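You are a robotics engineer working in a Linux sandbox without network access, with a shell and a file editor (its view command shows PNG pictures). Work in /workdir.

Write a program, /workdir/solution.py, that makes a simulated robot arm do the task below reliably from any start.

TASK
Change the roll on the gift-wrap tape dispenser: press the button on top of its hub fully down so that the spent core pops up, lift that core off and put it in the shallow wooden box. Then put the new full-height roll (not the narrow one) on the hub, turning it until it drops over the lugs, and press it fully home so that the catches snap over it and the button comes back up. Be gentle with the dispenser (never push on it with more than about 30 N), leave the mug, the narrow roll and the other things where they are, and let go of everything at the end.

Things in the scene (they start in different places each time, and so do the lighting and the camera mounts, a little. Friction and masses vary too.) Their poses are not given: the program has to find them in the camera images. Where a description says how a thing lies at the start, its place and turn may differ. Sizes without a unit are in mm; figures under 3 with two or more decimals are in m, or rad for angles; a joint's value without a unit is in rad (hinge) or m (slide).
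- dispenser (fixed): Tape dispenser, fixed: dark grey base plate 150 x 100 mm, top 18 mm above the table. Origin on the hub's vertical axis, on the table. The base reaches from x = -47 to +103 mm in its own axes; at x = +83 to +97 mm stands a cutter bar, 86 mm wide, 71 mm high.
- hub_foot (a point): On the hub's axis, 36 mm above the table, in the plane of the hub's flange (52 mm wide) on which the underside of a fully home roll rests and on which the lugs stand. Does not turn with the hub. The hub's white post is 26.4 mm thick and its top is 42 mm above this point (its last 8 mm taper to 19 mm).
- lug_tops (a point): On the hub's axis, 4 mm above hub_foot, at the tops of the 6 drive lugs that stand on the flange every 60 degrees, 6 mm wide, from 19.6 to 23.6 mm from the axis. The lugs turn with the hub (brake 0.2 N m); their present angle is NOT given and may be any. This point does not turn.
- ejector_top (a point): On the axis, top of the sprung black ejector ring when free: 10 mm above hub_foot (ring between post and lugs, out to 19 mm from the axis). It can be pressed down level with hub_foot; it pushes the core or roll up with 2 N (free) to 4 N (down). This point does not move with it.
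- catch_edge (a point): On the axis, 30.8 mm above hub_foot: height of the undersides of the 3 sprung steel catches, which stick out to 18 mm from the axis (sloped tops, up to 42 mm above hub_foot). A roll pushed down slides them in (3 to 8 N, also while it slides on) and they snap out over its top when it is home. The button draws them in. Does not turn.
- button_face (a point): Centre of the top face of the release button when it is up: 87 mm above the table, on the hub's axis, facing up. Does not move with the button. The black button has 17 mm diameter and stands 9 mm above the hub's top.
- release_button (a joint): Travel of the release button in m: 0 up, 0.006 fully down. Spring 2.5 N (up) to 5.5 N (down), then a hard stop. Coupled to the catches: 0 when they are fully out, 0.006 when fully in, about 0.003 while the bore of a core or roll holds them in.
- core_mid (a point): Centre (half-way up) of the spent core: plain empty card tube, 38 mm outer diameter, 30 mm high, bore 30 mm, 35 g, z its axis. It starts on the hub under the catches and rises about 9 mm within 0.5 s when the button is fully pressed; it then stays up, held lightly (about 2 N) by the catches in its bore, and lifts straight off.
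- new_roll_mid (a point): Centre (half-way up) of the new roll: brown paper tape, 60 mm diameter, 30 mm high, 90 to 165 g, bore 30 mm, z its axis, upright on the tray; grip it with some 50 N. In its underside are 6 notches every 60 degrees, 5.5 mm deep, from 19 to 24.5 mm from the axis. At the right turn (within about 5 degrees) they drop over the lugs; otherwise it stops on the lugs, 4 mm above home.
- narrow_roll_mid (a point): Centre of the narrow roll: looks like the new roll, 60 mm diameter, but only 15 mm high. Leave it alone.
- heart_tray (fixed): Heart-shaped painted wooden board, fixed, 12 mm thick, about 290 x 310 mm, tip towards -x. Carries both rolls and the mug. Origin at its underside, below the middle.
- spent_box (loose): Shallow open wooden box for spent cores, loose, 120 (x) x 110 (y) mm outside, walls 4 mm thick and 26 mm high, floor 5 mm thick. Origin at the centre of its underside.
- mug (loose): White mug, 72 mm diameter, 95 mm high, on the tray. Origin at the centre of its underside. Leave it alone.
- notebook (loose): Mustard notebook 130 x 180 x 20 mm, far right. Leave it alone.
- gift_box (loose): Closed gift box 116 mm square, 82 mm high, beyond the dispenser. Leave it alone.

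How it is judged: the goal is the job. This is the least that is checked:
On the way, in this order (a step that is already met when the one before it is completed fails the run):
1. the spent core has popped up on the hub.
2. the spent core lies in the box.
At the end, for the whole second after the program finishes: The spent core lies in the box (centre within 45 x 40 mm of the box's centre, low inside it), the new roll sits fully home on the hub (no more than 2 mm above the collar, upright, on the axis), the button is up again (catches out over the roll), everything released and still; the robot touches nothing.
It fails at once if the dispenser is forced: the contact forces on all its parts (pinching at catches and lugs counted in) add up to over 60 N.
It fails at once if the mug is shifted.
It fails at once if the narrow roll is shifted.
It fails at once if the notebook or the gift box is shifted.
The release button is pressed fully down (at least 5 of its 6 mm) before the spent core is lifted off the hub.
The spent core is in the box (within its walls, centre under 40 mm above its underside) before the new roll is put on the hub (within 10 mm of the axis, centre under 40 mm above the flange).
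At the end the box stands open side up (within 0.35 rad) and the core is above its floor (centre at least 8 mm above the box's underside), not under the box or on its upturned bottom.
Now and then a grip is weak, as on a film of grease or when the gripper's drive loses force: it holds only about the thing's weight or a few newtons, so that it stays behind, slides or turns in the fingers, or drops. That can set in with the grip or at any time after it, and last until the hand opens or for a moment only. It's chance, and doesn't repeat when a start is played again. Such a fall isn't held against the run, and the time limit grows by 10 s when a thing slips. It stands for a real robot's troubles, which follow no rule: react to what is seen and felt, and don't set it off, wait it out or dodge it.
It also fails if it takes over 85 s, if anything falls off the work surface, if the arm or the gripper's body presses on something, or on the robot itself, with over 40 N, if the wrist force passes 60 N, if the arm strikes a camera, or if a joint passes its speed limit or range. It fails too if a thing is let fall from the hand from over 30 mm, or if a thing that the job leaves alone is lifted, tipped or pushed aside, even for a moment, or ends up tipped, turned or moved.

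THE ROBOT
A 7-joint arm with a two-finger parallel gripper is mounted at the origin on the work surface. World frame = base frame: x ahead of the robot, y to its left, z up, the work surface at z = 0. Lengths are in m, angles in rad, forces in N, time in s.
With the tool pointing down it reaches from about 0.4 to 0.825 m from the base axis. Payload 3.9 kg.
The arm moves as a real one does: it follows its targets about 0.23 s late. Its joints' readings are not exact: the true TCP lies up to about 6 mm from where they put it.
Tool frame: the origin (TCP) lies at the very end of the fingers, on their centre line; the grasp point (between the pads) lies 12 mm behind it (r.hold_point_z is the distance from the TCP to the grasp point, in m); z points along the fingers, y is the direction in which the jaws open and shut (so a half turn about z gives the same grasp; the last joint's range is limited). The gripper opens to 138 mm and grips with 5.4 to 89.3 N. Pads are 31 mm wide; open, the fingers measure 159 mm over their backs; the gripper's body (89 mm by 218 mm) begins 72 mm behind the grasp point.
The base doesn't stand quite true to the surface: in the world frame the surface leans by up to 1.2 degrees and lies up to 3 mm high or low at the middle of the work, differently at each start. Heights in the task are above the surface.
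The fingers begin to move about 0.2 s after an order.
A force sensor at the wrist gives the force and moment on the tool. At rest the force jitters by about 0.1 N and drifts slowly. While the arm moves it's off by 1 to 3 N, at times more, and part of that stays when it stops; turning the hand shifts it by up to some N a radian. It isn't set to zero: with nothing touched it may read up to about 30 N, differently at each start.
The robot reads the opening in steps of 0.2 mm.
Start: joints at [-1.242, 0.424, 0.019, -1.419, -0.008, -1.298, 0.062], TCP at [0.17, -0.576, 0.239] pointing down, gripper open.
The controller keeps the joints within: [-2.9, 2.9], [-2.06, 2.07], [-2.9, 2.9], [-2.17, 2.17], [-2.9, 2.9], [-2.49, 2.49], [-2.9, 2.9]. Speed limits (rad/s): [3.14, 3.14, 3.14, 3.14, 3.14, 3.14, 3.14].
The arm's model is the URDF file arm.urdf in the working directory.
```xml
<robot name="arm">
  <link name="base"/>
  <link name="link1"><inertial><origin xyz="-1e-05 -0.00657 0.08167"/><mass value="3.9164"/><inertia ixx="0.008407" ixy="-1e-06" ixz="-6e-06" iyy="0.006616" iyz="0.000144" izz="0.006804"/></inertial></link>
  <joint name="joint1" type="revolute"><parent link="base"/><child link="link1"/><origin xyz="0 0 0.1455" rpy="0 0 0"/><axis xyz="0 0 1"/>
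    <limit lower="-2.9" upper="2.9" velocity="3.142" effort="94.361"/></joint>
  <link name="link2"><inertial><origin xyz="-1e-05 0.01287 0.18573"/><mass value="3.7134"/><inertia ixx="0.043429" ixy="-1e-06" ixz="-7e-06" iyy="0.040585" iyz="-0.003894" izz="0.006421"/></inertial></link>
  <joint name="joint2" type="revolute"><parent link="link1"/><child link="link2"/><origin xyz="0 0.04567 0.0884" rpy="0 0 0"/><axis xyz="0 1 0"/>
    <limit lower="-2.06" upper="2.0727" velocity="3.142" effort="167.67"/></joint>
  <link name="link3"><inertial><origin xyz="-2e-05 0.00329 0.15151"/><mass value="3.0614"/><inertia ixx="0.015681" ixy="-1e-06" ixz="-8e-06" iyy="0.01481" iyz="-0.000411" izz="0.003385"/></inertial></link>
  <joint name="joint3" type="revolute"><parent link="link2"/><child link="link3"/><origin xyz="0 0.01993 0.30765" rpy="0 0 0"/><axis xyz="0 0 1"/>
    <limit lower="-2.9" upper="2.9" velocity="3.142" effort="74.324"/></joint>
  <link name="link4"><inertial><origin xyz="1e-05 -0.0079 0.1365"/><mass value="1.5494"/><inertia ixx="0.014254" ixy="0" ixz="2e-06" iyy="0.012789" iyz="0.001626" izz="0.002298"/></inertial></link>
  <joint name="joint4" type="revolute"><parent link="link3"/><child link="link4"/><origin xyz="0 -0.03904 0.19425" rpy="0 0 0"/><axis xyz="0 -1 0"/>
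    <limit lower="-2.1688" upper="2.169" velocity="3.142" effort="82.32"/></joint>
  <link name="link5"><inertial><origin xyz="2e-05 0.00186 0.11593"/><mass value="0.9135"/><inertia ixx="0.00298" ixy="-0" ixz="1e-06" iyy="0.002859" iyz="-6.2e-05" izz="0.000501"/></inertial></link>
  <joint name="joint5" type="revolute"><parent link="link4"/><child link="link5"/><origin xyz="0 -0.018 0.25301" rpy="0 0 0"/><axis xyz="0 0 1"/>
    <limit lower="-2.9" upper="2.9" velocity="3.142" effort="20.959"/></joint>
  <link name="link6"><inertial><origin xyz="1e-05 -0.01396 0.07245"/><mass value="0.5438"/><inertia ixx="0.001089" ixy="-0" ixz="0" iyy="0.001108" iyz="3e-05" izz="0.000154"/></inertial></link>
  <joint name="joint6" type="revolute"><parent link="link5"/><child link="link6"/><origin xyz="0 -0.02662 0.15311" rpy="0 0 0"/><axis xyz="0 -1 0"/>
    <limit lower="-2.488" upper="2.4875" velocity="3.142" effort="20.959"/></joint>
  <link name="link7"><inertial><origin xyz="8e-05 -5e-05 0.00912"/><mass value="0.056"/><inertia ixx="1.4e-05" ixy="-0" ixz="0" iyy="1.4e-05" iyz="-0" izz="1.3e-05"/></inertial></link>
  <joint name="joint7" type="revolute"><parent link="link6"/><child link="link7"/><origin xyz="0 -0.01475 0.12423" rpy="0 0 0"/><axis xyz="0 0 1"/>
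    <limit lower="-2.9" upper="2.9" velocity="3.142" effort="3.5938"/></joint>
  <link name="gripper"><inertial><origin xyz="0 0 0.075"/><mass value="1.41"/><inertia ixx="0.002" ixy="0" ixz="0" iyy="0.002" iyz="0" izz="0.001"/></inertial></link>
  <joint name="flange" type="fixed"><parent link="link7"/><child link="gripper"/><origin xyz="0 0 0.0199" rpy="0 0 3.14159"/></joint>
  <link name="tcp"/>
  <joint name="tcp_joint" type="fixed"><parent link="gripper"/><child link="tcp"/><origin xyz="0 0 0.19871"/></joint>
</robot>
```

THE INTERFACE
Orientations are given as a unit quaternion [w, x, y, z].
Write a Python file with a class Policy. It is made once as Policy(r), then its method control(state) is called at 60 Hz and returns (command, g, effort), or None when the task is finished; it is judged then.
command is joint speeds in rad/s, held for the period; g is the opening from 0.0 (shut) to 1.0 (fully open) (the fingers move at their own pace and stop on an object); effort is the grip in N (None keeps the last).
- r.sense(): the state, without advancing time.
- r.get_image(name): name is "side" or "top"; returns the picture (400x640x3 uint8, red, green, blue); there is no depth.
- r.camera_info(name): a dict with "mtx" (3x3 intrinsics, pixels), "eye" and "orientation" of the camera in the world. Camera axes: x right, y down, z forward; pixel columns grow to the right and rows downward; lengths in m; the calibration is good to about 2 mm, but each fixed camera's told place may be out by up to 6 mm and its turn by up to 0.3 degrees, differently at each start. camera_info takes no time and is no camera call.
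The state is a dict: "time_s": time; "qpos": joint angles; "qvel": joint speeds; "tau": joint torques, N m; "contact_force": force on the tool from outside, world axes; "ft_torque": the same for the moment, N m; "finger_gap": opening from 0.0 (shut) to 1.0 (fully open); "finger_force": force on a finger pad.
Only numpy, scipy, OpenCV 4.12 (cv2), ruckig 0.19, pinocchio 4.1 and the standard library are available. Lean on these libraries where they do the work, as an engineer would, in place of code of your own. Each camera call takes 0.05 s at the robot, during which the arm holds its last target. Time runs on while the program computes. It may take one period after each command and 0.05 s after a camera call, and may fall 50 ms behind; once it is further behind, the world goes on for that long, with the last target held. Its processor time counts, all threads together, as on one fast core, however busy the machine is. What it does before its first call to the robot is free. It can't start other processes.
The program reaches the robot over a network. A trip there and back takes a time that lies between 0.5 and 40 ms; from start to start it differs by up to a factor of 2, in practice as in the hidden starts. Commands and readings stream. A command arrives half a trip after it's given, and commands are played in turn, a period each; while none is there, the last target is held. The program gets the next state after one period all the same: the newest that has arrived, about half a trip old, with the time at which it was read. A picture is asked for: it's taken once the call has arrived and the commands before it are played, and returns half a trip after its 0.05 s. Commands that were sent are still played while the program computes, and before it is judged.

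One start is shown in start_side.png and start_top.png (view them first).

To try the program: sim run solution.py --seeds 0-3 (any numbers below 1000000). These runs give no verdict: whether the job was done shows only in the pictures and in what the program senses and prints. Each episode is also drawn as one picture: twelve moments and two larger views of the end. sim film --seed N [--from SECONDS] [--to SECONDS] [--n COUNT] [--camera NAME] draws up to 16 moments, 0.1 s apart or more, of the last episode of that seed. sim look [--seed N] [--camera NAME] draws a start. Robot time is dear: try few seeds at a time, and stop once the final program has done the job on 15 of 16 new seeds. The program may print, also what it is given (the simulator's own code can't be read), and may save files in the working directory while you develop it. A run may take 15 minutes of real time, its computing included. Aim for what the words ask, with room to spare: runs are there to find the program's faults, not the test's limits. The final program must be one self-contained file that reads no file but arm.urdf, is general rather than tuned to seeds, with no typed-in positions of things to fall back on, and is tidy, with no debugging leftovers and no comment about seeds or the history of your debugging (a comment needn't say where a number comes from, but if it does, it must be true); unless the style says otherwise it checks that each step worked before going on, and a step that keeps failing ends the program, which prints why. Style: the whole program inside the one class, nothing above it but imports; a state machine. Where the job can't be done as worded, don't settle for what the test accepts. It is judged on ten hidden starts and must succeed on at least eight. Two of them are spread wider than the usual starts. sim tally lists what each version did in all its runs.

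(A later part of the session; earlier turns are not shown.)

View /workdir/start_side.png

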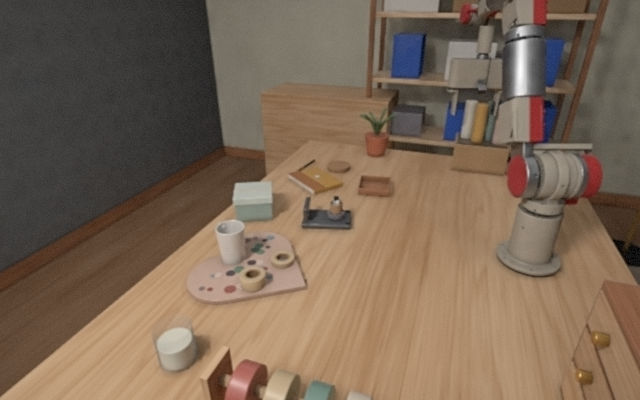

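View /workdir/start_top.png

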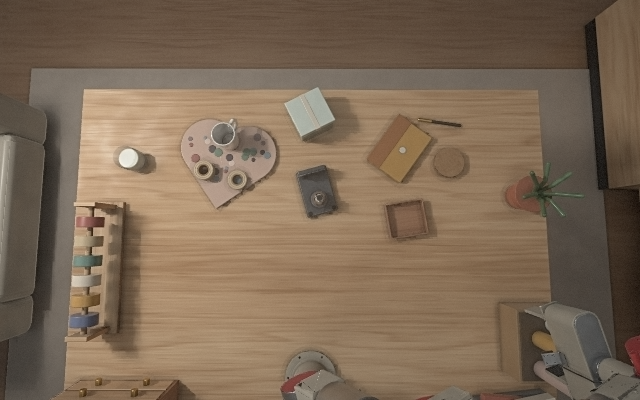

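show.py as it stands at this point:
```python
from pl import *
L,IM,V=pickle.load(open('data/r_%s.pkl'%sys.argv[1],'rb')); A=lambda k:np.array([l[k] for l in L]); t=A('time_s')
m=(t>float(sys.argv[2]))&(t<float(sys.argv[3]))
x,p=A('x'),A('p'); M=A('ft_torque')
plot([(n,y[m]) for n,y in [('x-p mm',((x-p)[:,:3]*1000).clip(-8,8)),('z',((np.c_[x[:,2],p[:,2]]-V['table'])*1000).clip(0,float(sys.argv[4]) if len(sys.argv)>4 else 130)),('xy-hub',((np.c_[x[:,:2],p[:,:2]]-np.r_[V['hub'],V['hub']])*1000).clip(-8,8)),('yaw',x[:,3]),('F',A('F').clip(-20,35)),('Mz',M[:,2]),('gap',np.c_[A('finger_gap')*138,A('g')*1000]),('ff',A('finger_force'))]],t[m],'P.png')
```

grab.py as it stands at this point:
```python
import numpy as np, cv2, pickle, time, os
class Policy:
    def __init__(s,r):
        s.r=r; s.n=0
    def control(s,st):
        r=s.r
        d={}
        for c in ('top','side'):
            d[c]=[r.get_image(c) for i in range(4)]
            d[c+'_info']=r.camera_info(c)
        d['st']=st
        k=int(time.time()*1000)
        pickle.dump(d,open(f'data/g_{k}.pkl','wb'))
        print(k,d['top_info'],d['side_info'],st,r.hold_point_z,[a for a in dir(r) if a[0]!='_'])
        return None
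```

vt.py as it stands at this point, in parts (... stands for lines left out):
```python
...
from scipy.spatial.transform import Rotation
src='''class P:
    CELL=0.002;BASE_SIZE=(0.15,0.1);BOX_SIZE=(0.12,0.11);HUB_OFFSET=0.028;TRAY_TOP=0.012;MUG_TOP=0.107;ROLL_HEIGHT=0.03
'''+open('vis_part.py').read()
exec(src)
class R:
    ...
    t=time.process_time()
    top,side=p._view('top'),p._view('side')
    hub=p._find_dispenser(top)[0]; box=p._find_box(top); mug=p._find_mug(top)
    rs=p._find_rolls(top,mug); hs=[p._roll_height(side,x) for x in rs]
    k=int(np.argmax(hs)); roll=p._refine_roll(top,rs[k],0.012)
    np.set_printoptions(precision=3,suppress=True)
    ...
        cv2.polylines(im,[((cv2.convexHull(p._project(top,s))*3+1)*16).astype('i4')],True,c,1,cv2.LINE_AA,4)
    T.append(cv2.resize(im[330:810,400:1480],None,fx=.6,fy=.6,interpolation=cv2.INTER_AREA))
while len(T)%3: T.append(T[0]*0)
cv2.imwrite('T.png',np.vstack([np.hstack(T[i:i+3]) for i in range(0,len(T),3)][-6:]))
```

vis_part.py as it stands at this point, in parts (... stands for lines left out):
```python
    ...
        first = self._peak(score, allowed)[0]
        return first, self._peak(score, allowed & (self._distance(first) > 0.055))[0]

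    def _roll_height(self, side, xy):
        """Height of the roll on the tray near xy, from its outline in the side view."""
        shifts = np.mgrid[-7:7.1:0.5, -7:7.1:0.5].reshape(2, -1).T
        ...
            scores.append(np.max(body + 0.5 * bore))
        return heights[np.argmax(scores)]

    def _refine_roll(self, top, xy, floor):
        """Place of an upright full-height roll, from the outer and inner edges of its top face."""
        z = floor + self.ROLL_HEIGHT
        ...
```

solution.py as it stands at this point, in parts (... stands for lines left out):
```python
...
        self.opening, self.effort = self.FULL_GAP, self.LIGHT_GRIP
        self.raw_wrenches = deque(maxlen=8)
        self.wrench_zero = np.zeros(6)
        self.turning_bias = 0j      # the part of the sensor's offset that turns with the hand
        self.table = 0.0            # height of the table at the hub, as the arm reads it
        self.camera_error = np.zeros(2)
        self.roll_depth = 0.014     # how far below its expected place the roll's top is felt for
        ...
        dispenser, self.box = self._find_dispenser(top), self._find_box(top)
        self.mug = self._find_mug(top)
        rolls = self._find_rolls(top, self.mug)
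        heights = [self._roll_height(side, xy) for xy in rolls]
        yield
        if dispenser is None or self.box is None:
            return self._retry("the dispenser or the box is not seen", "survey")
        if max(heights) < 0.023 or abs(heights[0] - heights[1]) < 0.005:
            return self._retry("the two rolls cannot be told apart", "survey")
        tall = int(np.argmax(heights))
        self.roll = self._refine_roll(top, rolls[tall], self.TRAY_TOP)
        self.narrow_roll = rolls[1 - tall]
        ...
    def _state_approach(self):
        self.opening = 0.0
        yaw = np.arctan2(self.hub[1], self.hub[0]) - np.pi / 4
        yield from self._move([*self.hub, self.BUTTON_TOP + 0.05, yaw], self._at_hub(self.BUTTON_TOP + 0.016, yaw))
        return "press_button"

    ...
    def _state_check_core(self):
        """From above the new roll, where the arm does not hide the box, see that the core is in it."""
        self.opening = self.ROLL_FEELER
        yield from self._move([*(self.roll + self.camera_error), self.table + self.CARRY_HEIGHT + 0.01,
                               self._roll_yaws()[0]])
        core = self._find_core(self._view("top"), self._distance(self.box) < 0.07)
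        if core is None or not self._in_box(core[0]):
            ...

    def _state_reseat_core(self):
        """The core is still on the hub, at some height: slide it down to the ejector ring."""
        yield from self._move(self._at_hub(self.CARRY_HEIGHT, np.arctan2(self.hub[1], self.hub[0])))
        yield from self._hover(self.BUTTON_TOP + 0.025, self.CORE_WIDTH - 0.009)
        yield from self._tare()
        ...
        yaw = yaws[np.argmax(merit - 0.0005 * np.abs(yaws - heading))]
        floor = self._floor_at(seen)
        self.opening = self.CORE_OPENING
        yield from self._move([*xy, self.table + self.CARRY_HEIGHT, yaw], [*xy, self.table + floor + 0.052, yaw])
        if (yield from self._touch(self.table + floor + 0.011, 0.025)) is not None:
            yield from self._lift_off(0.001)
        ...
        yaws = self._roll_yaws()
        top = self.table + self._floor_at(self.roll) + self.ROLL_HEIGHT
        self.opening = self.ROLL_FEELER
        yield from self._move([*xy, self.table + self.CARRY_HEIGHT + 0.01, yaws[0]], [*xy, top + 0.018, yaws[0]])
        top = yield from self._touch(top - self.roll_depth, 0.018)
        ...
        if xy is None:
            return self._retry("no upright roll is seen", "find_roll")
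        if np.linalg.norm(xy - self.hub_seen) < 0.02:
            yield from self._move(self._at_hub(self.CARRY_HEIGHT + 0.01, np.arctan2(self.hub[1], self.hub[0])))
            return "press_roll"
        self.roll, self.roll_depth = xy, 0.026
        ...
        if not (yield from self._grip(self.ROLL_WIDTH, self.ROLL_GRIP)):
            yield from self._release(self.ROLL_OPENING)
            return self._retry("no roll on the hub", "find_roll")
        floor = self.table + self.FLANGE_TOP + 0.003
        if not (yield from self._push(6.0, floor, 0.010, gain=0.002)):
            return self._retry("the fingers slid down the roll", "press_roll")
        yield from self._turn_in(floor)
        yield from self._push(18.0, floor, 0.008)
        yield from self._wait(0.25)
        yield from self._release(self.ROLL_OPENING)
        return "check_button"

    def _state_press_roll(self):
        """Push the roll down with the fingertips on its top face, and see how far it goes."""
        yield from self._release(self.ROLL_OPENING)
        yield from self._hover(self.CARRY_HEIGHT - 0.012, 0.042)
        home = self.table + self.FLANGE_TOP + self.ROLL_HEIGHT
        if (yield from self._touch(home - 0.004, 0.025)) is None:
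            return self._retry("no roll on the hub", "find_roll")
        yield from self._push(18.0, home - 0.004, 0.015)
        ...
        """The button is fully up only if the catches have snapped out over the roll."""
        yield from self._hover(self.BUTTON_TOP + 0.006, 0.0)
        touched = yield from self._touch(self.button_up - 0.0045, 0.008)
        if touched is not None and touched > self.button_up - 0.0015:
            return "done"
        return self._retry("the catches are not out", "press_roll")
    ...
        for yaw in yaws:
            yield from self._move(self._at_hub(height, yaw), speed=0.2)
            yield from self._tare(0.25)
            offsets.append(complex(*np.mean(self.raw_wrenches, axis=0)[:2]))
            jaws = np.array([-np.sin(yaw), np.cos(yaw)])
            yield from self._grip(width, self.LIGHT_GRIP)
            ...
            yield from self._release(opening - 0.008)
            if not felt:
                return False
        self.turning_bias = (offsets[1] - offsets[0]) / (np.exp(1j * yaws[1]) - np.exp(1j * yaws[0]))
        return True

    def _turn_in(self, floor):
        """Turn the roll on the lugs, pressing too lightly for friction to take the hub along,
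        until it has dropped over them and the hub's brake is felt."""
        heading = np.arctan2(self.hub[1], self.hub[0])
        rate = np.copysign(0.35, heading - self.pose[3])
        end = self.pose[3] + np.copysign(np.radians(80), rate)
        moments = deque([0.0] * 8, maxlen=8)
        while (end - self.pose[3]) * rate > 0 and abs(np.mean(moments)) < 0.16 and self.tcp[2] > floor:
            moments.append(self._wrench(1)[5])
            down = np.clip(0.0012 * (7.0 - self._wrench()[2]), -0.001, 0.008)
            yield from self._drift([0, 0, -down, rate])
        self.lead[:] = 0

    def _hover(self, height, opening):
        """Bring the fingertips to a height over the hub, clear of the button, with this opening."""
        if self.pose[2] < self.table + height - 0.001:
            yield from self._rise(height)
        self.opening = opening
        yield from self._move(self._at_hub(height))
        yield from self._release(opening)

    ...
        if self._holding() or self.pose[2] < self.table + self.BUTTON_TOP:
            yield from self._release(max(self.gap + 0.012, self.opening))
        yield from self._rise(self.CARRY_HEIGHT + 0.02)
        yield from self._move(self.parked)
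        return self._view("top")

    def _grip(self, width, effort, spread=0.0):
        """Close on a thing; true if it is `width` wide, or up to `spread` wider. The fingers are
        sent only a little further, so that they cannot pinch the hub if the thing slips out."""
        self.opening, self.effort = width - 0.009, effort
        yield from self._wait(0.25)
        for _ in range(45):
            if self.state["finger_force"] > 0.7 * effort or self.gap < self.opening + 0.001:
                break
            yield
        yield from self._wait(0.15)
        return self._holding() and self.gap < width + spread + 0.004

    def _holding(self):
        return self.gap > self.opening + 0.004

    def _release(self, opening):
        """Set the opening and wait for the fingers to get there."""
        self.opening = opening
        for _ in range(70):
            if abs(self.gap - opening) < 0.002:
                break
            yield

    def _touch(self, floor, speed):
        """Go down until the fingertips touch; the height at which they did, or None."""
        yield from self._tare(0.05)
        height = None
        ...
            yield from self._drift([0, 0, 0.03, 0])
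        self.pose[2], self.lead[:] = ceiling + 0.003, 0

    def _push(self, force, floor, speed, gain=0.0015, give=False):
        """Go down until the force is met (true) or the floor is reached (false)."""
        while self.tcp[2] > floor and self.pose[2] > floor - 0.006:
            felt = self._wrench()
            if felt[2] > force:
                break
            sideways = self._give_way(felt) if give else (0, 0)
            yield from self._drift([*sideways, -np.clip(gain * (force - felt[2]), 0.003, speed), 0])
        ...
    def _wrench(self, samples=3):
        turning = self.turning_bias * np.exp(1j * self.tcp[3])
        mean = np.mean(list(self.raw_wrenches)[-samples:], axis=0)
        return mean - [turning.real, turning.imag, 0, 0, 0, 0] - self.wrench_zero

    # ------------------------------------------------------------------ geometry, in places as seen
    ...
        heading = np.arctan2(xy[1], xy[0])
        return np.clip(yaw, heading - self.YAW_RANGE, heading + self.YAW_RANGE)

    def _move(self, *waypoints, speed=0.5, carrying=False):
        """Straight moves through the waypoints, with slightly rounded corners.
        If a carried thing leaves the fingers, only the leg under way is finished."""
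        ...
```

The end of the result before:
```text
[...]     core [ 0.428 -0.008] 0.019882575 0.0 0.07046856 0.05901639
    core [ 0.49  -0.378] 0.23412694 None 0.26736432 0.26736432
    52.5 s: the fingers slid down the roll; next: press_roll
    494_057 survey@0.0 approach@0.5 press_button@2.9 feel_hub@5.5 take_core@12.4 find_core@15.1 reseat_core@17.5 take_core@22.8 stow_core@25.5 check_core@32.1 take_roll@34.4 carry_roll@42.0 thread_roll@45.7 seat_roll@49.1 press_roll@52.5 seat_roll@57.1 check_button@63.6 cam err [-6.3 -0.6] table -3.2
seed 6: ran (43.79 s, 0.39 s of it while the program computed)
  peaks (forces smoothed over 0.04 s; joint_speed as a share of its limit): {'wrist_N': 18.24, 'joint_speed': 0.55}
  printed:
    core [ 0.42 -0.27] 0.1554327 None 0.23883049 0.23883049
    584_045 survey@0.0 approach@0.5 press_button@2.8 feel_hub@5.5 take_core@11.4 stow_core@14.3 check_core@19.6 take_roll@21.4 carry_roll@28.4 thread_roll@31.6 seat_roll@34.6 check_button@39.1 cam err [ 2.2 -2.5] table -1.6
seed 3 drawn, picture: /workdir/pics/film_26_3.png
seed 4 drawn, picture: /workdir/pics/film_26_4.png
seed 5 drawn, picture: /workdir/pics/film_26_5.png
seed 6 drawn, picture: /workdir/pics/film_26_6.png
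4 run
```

```bash
cd /workdir; python3 show.py 494_057 33 68; cp P.png P1.png;  python3 show.py 552_077 22 48
```

View /workdir/P1.png

View /workdir/P.png

View /workdir/pics/film_26_5.png

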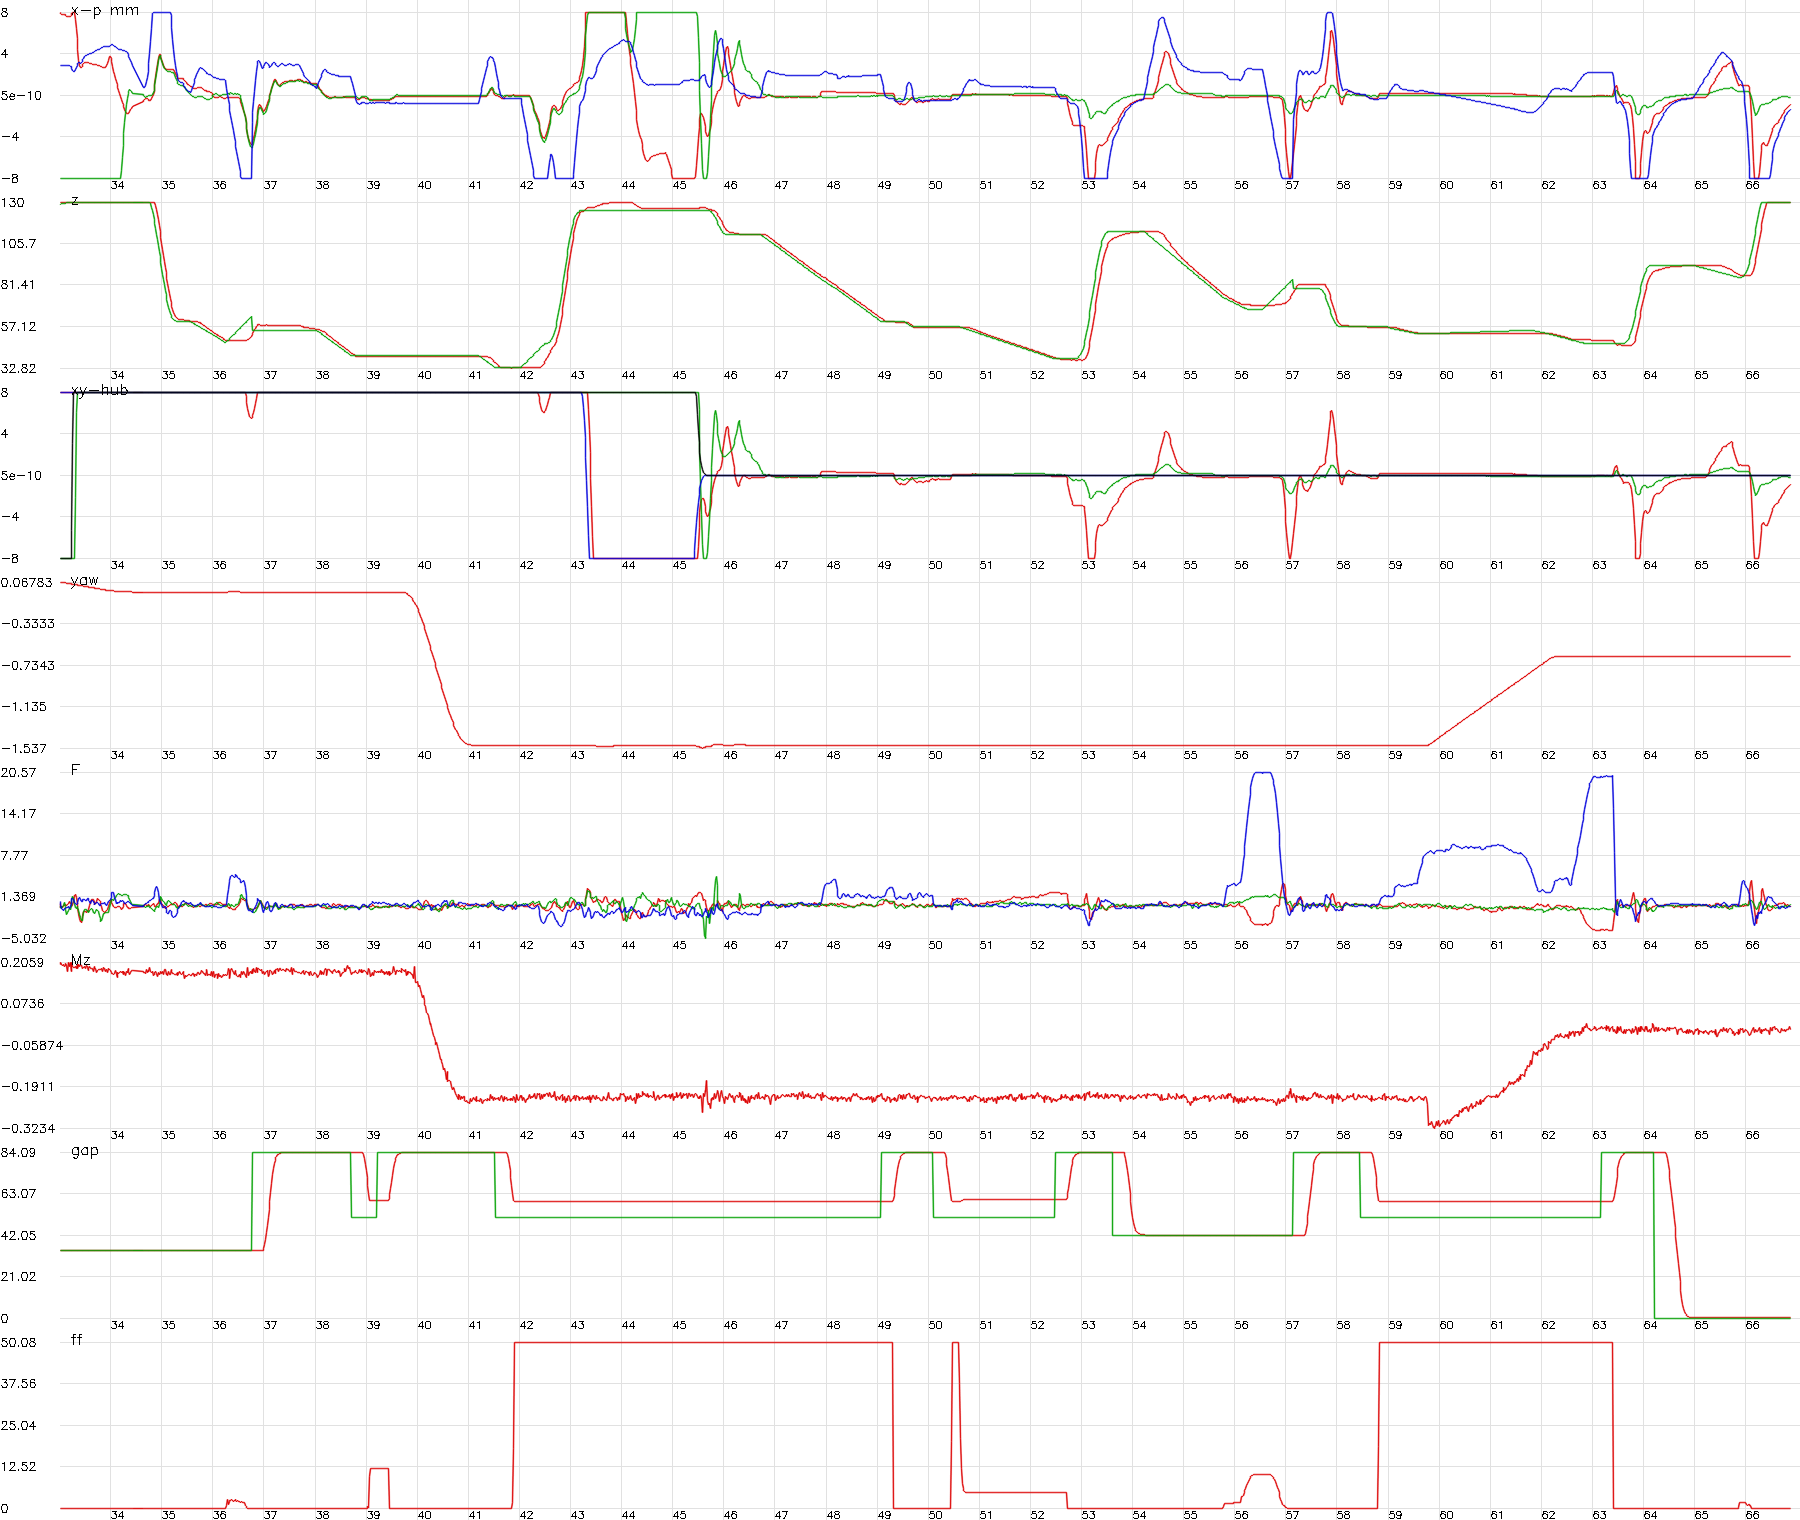

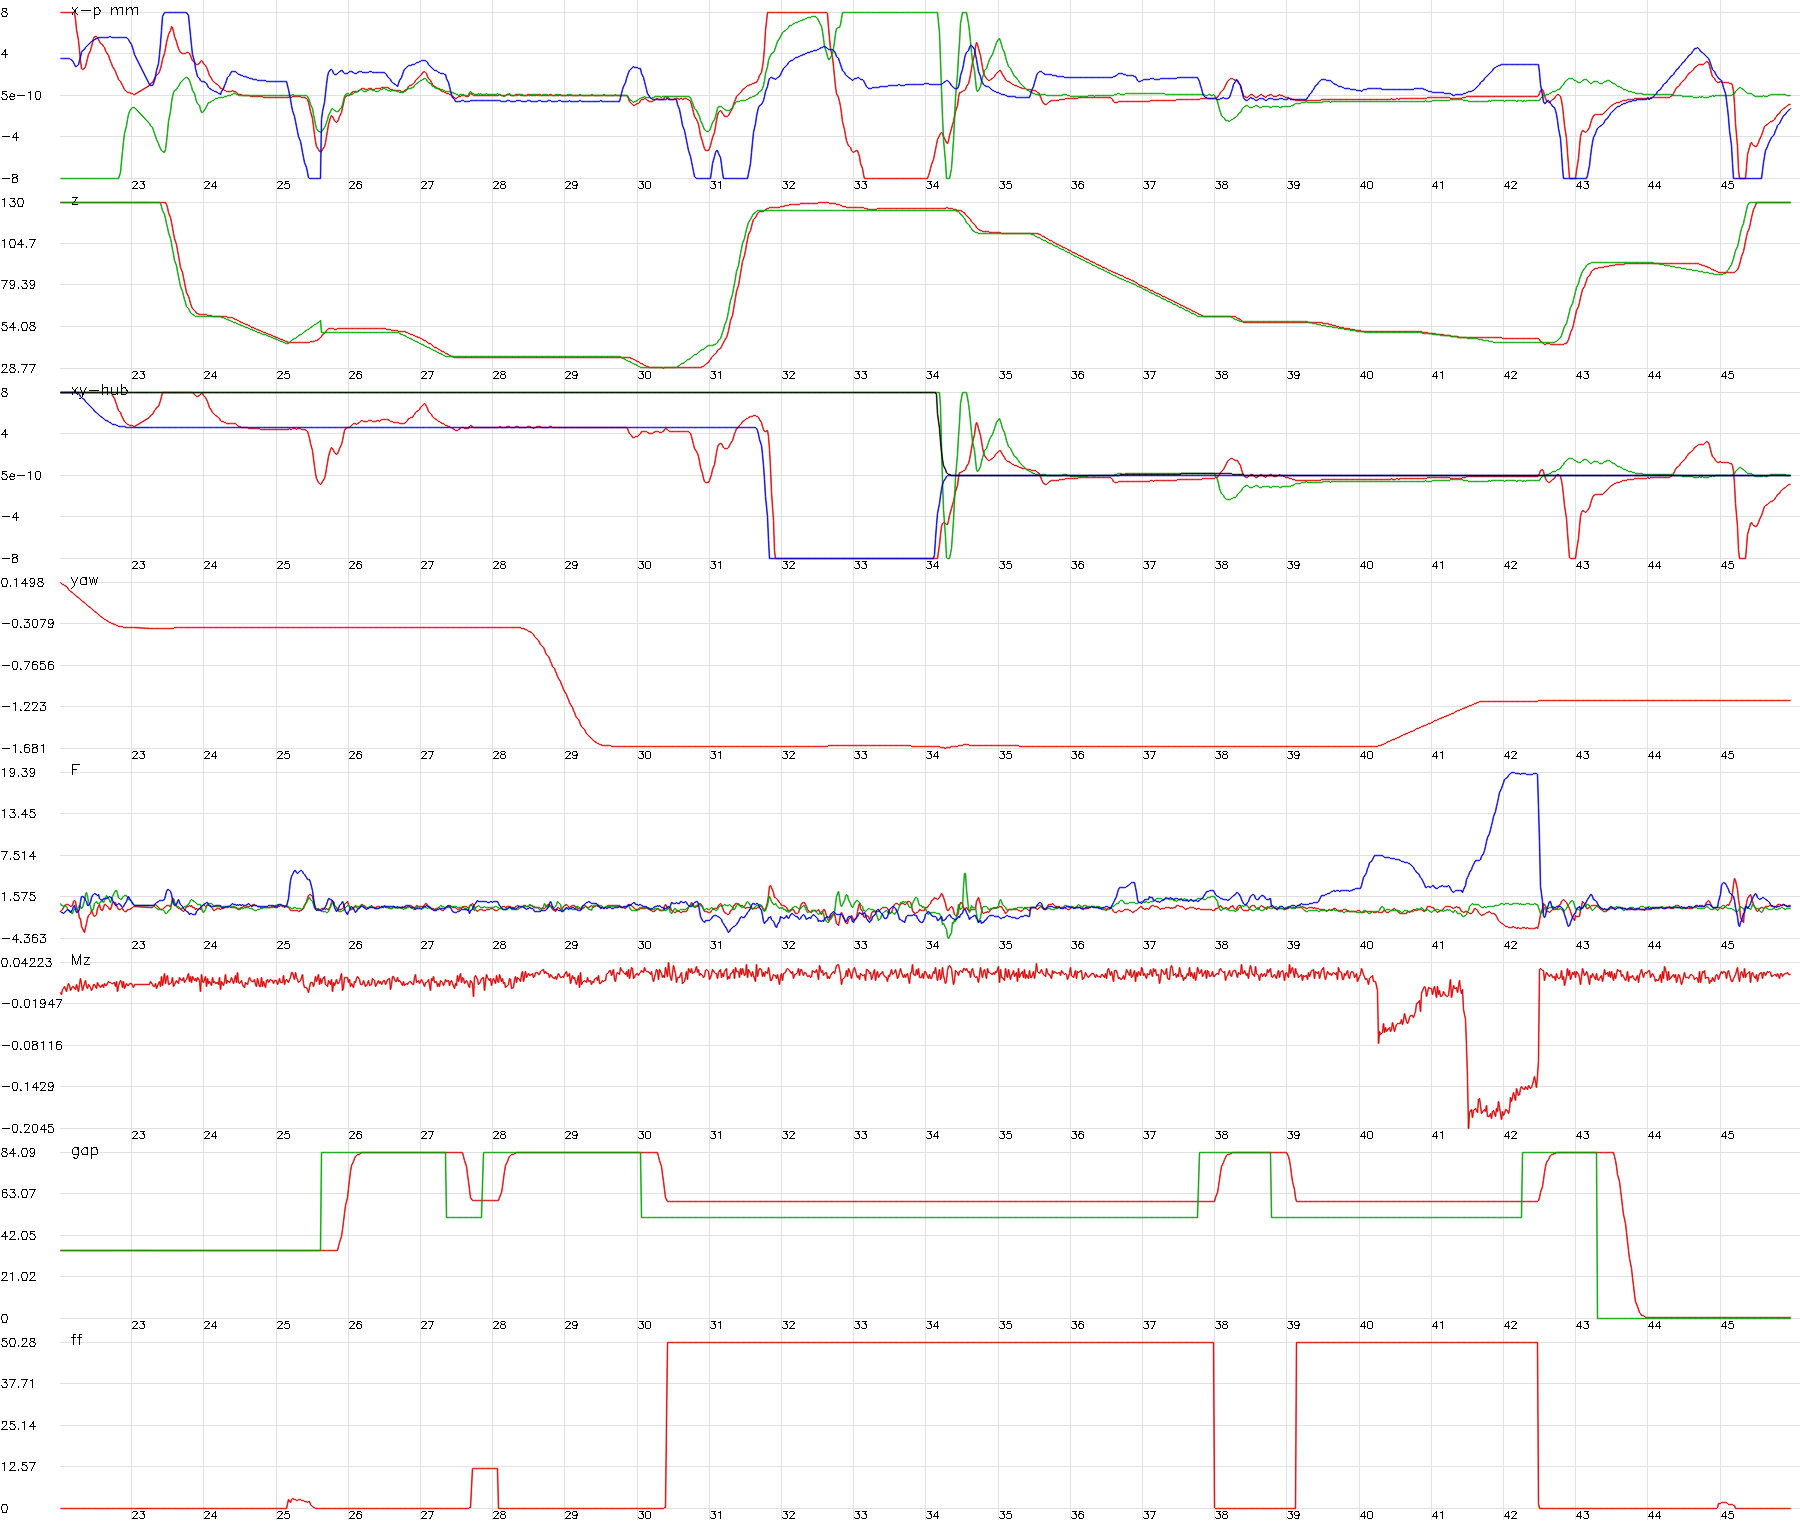

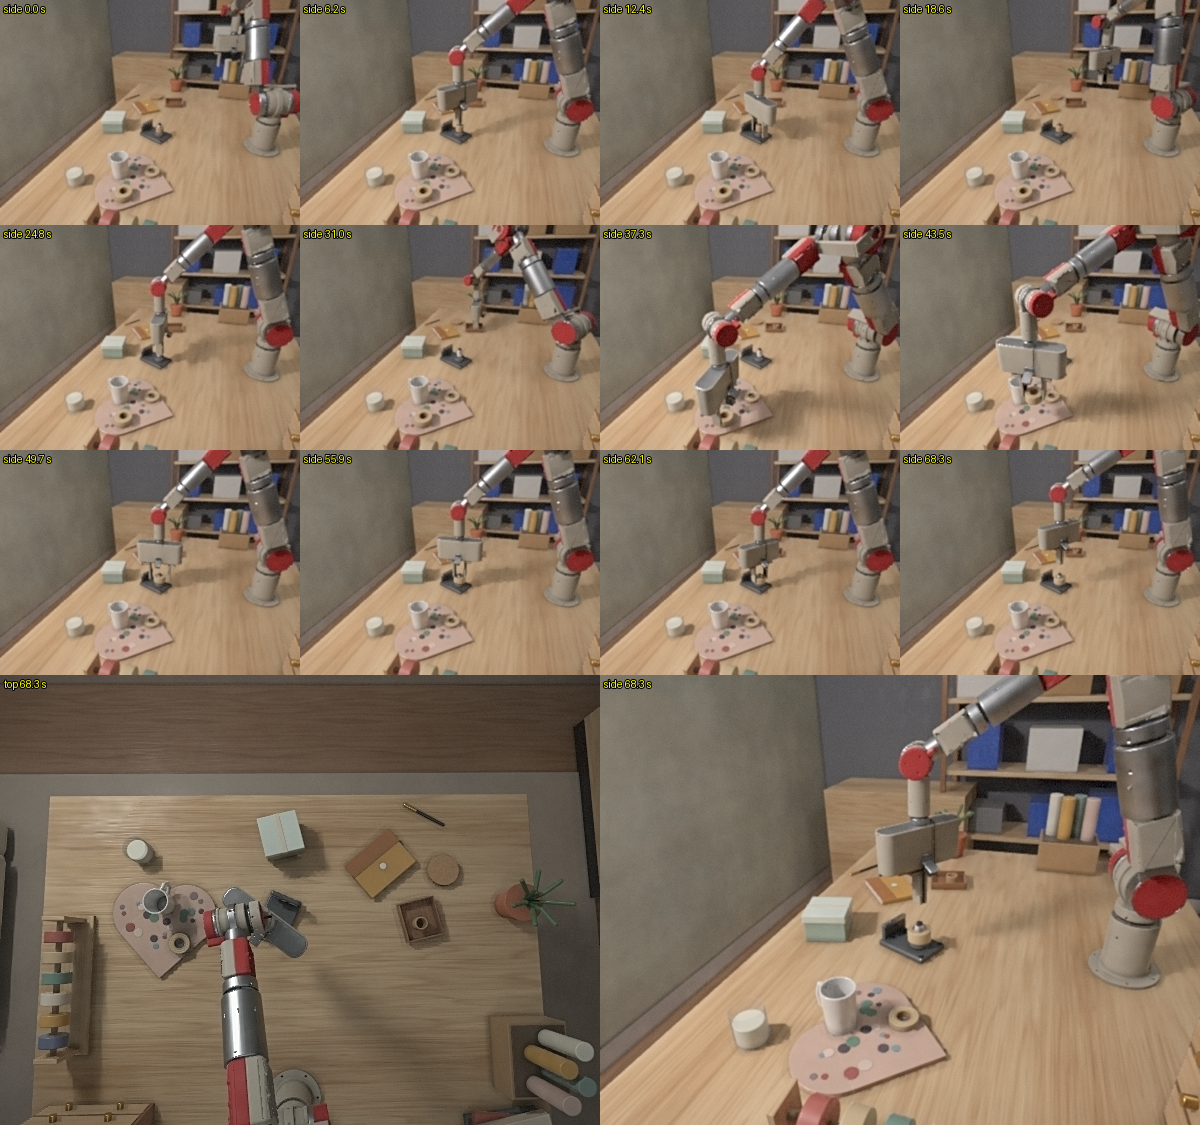

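```bash
cd /workdir; python3 - <<'E'
s=open('main_part.py').read()
def rep(a,b,new):
    global s
    i=s.index(a); j=s.index(b,i); s=s[:i]+new+s[j:]
def sub(a,b):
    global s
    assert a in s,a
    s=s.replace(a,b)
sub("        self.turning_bias = 0j      # the part of the sensor's offset that turns with the hand\n",
"        self.turning_bias = 0j      # the part of the sideways offset that turns with the hand\n        self.bias_slope = np.zeros(6)               # the axial offsets' change per radian of yaw\n")
sub("offsets.append(complex(*np.mean(self.raw_wrenches, axis=0)[:2]))","offsets.append(np.mean(self.raw_wrenches, axis=0))")
sub("        self.turning_bias = (offsets[1] - offsets[0]) / (np.exp(1j * yaws[1]) - np.exp(1j * yaws[0]))\n",
"""        change = offsets[1] - offsets[0]
        self.turning_bias = complex(*change[:2]) / (np.exp(1j * yaws[1]) - np.exp(1j * yaws[0]))
        self.bias_slope = change * [0, 0, 1, 0, 0, 1] / (yaws[1] - yaws[0])
""")
sub("return mean - [turning.real, turning.imag, 0, 0, 0, 0] - self.wrench_zero","return mean - [turning.real, turning.imag, 0, 0, 0, 0] - self.bias_slope * self.tcp[3] - self.wrench_zero")
rep('    def _turn_in','    def _hover','''    def _turn_in(self, floor):
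        """Turn the roll on the lugs, pressing too lightly for friction to take the hub along,
        until it is over them and the hub's brake is felt, or for well over one lug pitch."""
        start = self.tcp.copy()
        rate = np.copysign(0.35, np.arctan2(self.hub[1], self.hub[0]) - start[3])
        moments = deque([0.0] * 8, maxlen=8)
        while self.tcp[2] > floor and self._firm():
            turned = np.degrees(abs(self.tcp[3] - start[3]))
            moments.append(self._wrench(1)[5])
            if turned > 80 or abs(np.mean(moments)) > 0.15 and (turned < 15 or self.tcp[2] < start[2] - 0.002):
                break
            down = np.clip(0.0012 * (7.0 - self._wrench()[2]), -0.001, 0.008)
            yield from self._drift([0, 0, -down, rate])
        self.lead[:] = 0

''')
rep('''        floor = self.table + self.FLANGE_TOP + 0.003''','    def _state_press_roll','''        floor = self.table + self.FLANGE_TOP + 0.003
        pressed = yield from self._push(6.0, floor, 0.010, gain=0.002, gripping=True)
        if pressed:
            yield from self._turn_in(floor)
            pressed = yield from self._push(18.0, floor, 0.008, gripping=True)
            yield from self._wait(0.25)
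        firm = self._firm()
        yield from self._release(self.ROLL_OPENING)
        if pressed:
            return "check_button"
        if firm:
            return self._retry("the roll met no resistance", "press_roll")
        return self._retry("the grip on the roll went weak", "seat_roll")

''')
sub("def _push(self, force, floor, speed, gain=0.0015, give=False):","def _push(self, force, floor, speed, gain=0.0015, give=False, gripping=False):")
sub('''or the floor is reached (false)."""''','''or the floor is reached (false). With `give`
        the hand yields sideways; with `gripping` it also stops if the grip goes weak."""''')
sub("            if felt[2] > force:\n","            if felt[2] > force or gripping and not self._firm():\n")
rep('    def _grip','    def _release','''    def _grip(self, width, effort, spread=0.0):
        """Close on a thing; true if it is `width` wide, or up to `spread` wider. The fingers are
        sent only a little further, so that they cannot pinch the hub if the thing slips out.
        A grip that does not come up to force is taken again."""
        for attempt in range(2):
            if attempt:
                yield from self._release(self.gap + 0.012)
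            self.opening, self.effort = width - 0.009, effort
            yield from self._wait(0.25)
            for _ in range(35):
                if self._firm() or not self._holding():
                    break
                yield
            yield from self._wait(0.15)
            if self._firm() or not self._holding():
                break
        return self._holding() and self.gap < width + spread + 0.004

    def _holding(self):
        return self.gap > self.opening + 0.004

    def _firm(self):
        return self.state["finger_force"] > 0.5 * self.effort

''')
sub("if touched is not None and touched > self.button_up - 0.0015:","print('button', touched and touched - self.button_up)\n        if touched is not None and abs(touched - self.button_up) < 0.0015:")
sub('''        self.opening = opening
        yield from self._move(self._at_hub(height))''','''        self.opening, self.effort = opening, self.LIGHT_GRIP
        yield from self._move(self._at_hub(height))''')
# long free moves keep away from the base
sub('''    def _move(self''','''    def _travel(self, *waypoints):
        """A long move with an empty hand, which swings round the base if the straight way is too near it."""
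        goal = np.array(waypoints[0])
        if np.linalg.norm(np.linspace(self.pose[:2], goal[:2], 20), axis=1).min() < 0.37:
            via = (self.pose + goal) / 2
            via[:2] *= 0.46 / np.linalg.norm(via[:2])
            waypoints = (via, *waypoints)
        yield from self._move(*waypoints)

    def _move(self''')
sub("self._move([*self.hub, self.BUTTON_TOP + 0.05, yaw]","self._travel([*self.hub, self.BUTTON_TOP + 0.05, yaw]")
sub("""self._move([*(self.roll + self.camera_error), self.table + self.CARRY_HEIGHT + 0.01,
                               self""","""self._travel([*(self.roll + self.camera_error), self.table + self.CARRY_HEIGHT + 0.01,
                                 self""")
sub("self._move(self._at_hub(self.CARRY_HEIGHT, np.arctan2","self._travel(self._at_hub(self.CARRY_HEIGHT, np.arctan2")
sub("self._move([*xy, self.table + self.CARRY_HEIGHT","self._travel([*xy, self.table + self.CARRY_HEIGHT")
sub("self._move(self._at_hub(self.CARRY_HEIGHT + 0.01, np","self._travel(self._at_hub(self.CARRY_HEIGHT + 0.01, np")
sub("self._move(self.parked)","self._travel(self.parked)")
sub("heights = [self._roll_height(side, xy) for xy in rolls]","tallness = [self._tallness(side, xy) for xy in rolls]")
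sub("if max(heights) < 0.023 or abs(heights[0] - heights[1]) < 0.005:","if abs(tallness[0] - tallness[1]) < 0.005:")
sub("np.argmax(heights)","np.argmax(tallness)")
open('main_part.py','w').write(s)
s=open('vis_part.py').read()
rep('    def _roll_height','    def _refine_roll','''    def _tallness(self, side, xy):
        """How much better the side view of the roll near xy fits a full-height roll than a narrow one."""
        shifts = np.mgrid[-7:7.1:0.5, -7:7.1:0.5].reshape(2, -1).T
        scores = []
        for z in (self.TRAY_TOP + self.ROLL_HEIGHT, self.TRAY_TOP + self.ROLL_HEIGHT / 2):
            body = self._contrast(side, side["yellow"], self._cylinder(xy, 0.03, self.TRAY_TOP, z), shifts)
            bore = self._contrast(side, side["red"], self._cylinder(xy, 0.015, z, z), shifts)
            scores.append(np.max(body + 0.5 * bore))
        return scores[0] - scores[1]

''')
open('vis_part.py','w').write(s)
v=open('vt.py').read().replace("p._roll_height","p._tallness").replace("rs=p._find_rolls(top,mug);","rs=p._find_rolls(top,mug); sc=p._ring_score(top,.034,mug); ss=[sc[p._distance(x)<.001].max() for x in rs]+[sc[(p._distance(rs[0])>.03)&(p._distance(rs[1])>.03)&(p._distance(mug)<.26)&(p._distance(mug)>.06)].max()]; print(np.round(ss,2),end=' ');")
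v=v.replace("cv2.imwrite('T.png',np.vstack([np.hstack(T[i:i+3]) for i in range(0,len(T),3)][-6:]))","G=[np.hstack(T[i:i+3]) for i in range(0,len(T),3)]; cv2.imwrite('T.png',np.vstack(G[-6:])); cv2.imwrite('S.png',np.vstack(G[-12:-6]))")
open('vt.py','w').write(v)
E
sed -i 's/range(4)/range(2)/' grab.py; sim run grab.py --seeds 100-131 | grep -c ran;  OMP_NUM_THREADS=1 python3 vt.py
```

```text
32
[0.87 0.87 0.34] [0.495 0.043] [ 0.493 -0.38   2.099] [0.604 0.27 ] [-0.431 -3.843] [ 0.017 -0.018] mug 0.114 nar 0.112 0.80
[0.88 0.74 0.35] [0.447 0.093] [ 0.487 -0.239  0.812] [0.633 0.228] [-2.661 -1.994] [ 0.016 -0.033] mug 0.114 nar 0.134 0.75
[0.84 0.83 0.36] [ 0.536 -0.088] [ 0.448 -0.406  2.97 ] [0.591 0.169] [-1.428 -3.489] [ 0.014 -0.029] mug 0.113 nar 0.147 0.82
[0.89 0.88 0.02] [ 0.552 -0.078] [ 0.568 -0.411  1.861] [0.557 0.319] [-0.586 -3.194] [ 0.017 -0.018] mug 0.100 nar 0.139 0.79
[0.88 0.79 0.01] [0.494 0.057] [ 0.503 -0.382  0.233] [0.505 0.475] [-1.262 -4.954] [ 0.028 -0.019] mug 0.112 nar 0.154 0.76
[0.86 0.85 0.35] [ 0.512 -0.114] [ 0.436 -0.354  2.79 ] [0.618 0.086] [-1.959 -2.164] [-0.024  0.013] mug 0.115 nar 0.129 0.71
[0.86 0.84 0.38] [0.547 0.053] [ 0.495 -0.294  1.005] [0.611 0.277] [-0.567 -3.479] [ 0.018 -0.019] mug 0.103 nar 0.105 0.70
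[0.87 0.85 0.38] [0.584 0.046] [ 0.416 -0.263  2.566] [0.369 0.319] [ 1.053 -2.602] [-0.015  0.012] mug 0.137 nar 0.118 0.72
[0.85 0.84 0.35] [0.465 0.001] [ 0.395 -0.336  1.732] [0.507 0.217] [ 2.577 -2.656] [-0.024  0.012] mug 0.089 nar 0.104 0.69
[0.86 0.84 0.36] [ 0.659 -0.062] [ 0.409 -0.291  1.382] [0.509 0.097] [-2.596 -3.095] [-0.047  0.014] mug 0.099 nar 0.149 0.80
[0.87 0.85 0.4 ] [ 0.535 -0.073] [ 0.42  -0.293  0.636] [0.451 0.377] [-1.149 -3.292] [ 0.011 -0.013] mug 0.093 nar 0.105 0.72
[0.87 0.86 0.34] [0.455 0.063] [ 0.434 -0.435  1.047] [0.568 0.261] [-1.542 -3.443] [ 0.012 -0.015] mug 0.102 nar 0.088 0.70
[0.88 0.81 0.31] [0.458 0.014] [ 0.628 -0.24   2.818] [0.654 0.231] [-2.291 -2.801] [ 0.018 -0.022] mug 0.114 nar 0.119 0.70
[0.83 0.56 0.38] [0.556 0.1  ] [ 0.533 -0.247  0.265] [0.579 0.422] [-2.737 -2.349] [ 0.018 -0.026] mug 0.092 nar 0.100 0.74
[0.83 0.75 0.31] [ 0.575 -0.093] [ 0.462 -0.28   3.022] [0.605 0.157] [-1.214 -2.916] [-0.036  0.017] mug 0.101 nar 0.167 0.71
[0.83 0.8  0.38] [0.429 0.016] [ 0.379 -0.249  2.489] [0.518 0.282] [-0.269 -3.573] [ 0.02  -0.025] mug 0.110 nar 0.113 0.72
[0.85 0.82 0.37] [0.492 0.076] [ 0.496 -0.21   0.198] [0.665 0.183] [-1.359 -2.737] [ 0.011 -0.028] mug 0.100 nar 0.190 0.70
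[0.89 0.53 0.4 ] [ 0.405 -0.126] [ 0.378 -0.426  1.342] [0.635 0.201] [-3.382 -5.316] [-0.03   0.009] mug 0.105 nar 0.171 0.69
[0.89 0.84 0.37] [ 0.574 -0.065] [ 0.522 -0.393  0.217] [0.625 0.219] [-0.925 -3.419] [ 0.015 -0.035] mug 0.123 nar 0.104 0.68
[0.82 0.81 0.35] [ 0.454 -0.145] [ 0.572 -0.424  1.094] [0.616 0.136] [ 0.129 -3.599] [-0.032  0.014] mug 0.091 nar 0.098 0.74
[0.88 0.84 0.33] [ 0.604 -0.006] [ 0.435 -0.32   1.275] [0.444 0.352] [-1.619 -2.44 ] [ 0.014 -0.027] mug 0.096 nar 0.095 0.70
[ 0.89  0.83 -0.07] [ 0.527 -0.057] [ 0.487 -0.327  0.913] [0.535 0.407] [-0.835 -2.773] [ 0.017 -0.017] mug 0.100 nar 0.139 0.68
[0.87 0.85 0.03] [ 0.488 -0.07 ] [ 0.492 -0.271  0.26 ] [0.626 0.232] [-0.162 -4.048] [ 0.013 -0.017] mug 0.099 nar 0.139 0.65
[0.82 0.8  0.3 ] [ 0.474 -0.052] [ 0.479 -0.364  0.826] [0.532 0.101] [ 0.107 -2.799] [-0.039  0.014] mug 0.107 nar 0.166 0.77
[0.87 0.81 0.39] [ 0.566 -0.122] [ 0.594 -0.396  2.668] [0.493 0.216] [-0.963 -3.653] [ 0.015 -0.024] mug 0.109 nar 0.110 0.62
[0.87 0.8  0.04] [ 0.537 -0.059] [ 0.512 -0.37   2.762] [0.473 0.33 ] [-1.294 -3.671] [ 0.018 -0.039] mug 0.113 nar 0.178 0.78
[0.88 0.85 0.34] [ 0.493 -0.057] [ 0.486 -0.256  2.681] [0.469 0.274] [ 0.587 -3.941] [ 0.016 -0.022] mug 0.102 nar 0.090 0.67
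[0.89 0.83 0.34] [ 0.461 -0.084] [ 0.502 -0.392  1.675] [0.605 0.238] [-2.526 -4.287] [ 0.046 -0.027] mug 0.115 nar 0.123 0.66
[0.86 0.84 0.41] [ 0.541 -0.06 ] [ 0.451 -0.309  2.522] [0.517 0.368] [-0.742 -3.953] [ 0.013 -0.017] mug 0.098 nar 0.096 0.67
[0.86 0.85 0.12] [ 0.502 -0.163] [ 0.429 -0.353  1.57 ] [0.594 0.301] [-2.021 -2.666] [-0.018  0.019] mug 0.100 nar 0.168 0.80
[ 0.87  0.86 -0.02] [ 0.549 -0.049] [ 0.481 -0.344  1.921] [0.445 0.302] [ 0.806 -2.015] [-0.019  0.018] mug 0.112 nar 0.127 0.62
[0.83 0.76 0.35] [ 0.505 -0.081] [ 0.499 -0.274  0.912] [0.637 0.278] [ 0.57  -3.922] [-0.029  0.015] mug 0.091 nar 0.125 0.67
Traceback (most recent call last):
  File "/workdir/vt.py", line 19, in <module>
    hub=p._find_dispenser(top)[0]; box=p._find_box(top); mug=p._find_mug(top)
        ~~~~~~~~~~~~~~~~~~~~~~^^^
TypeError: 'NoneType' object is not subscriptable
```

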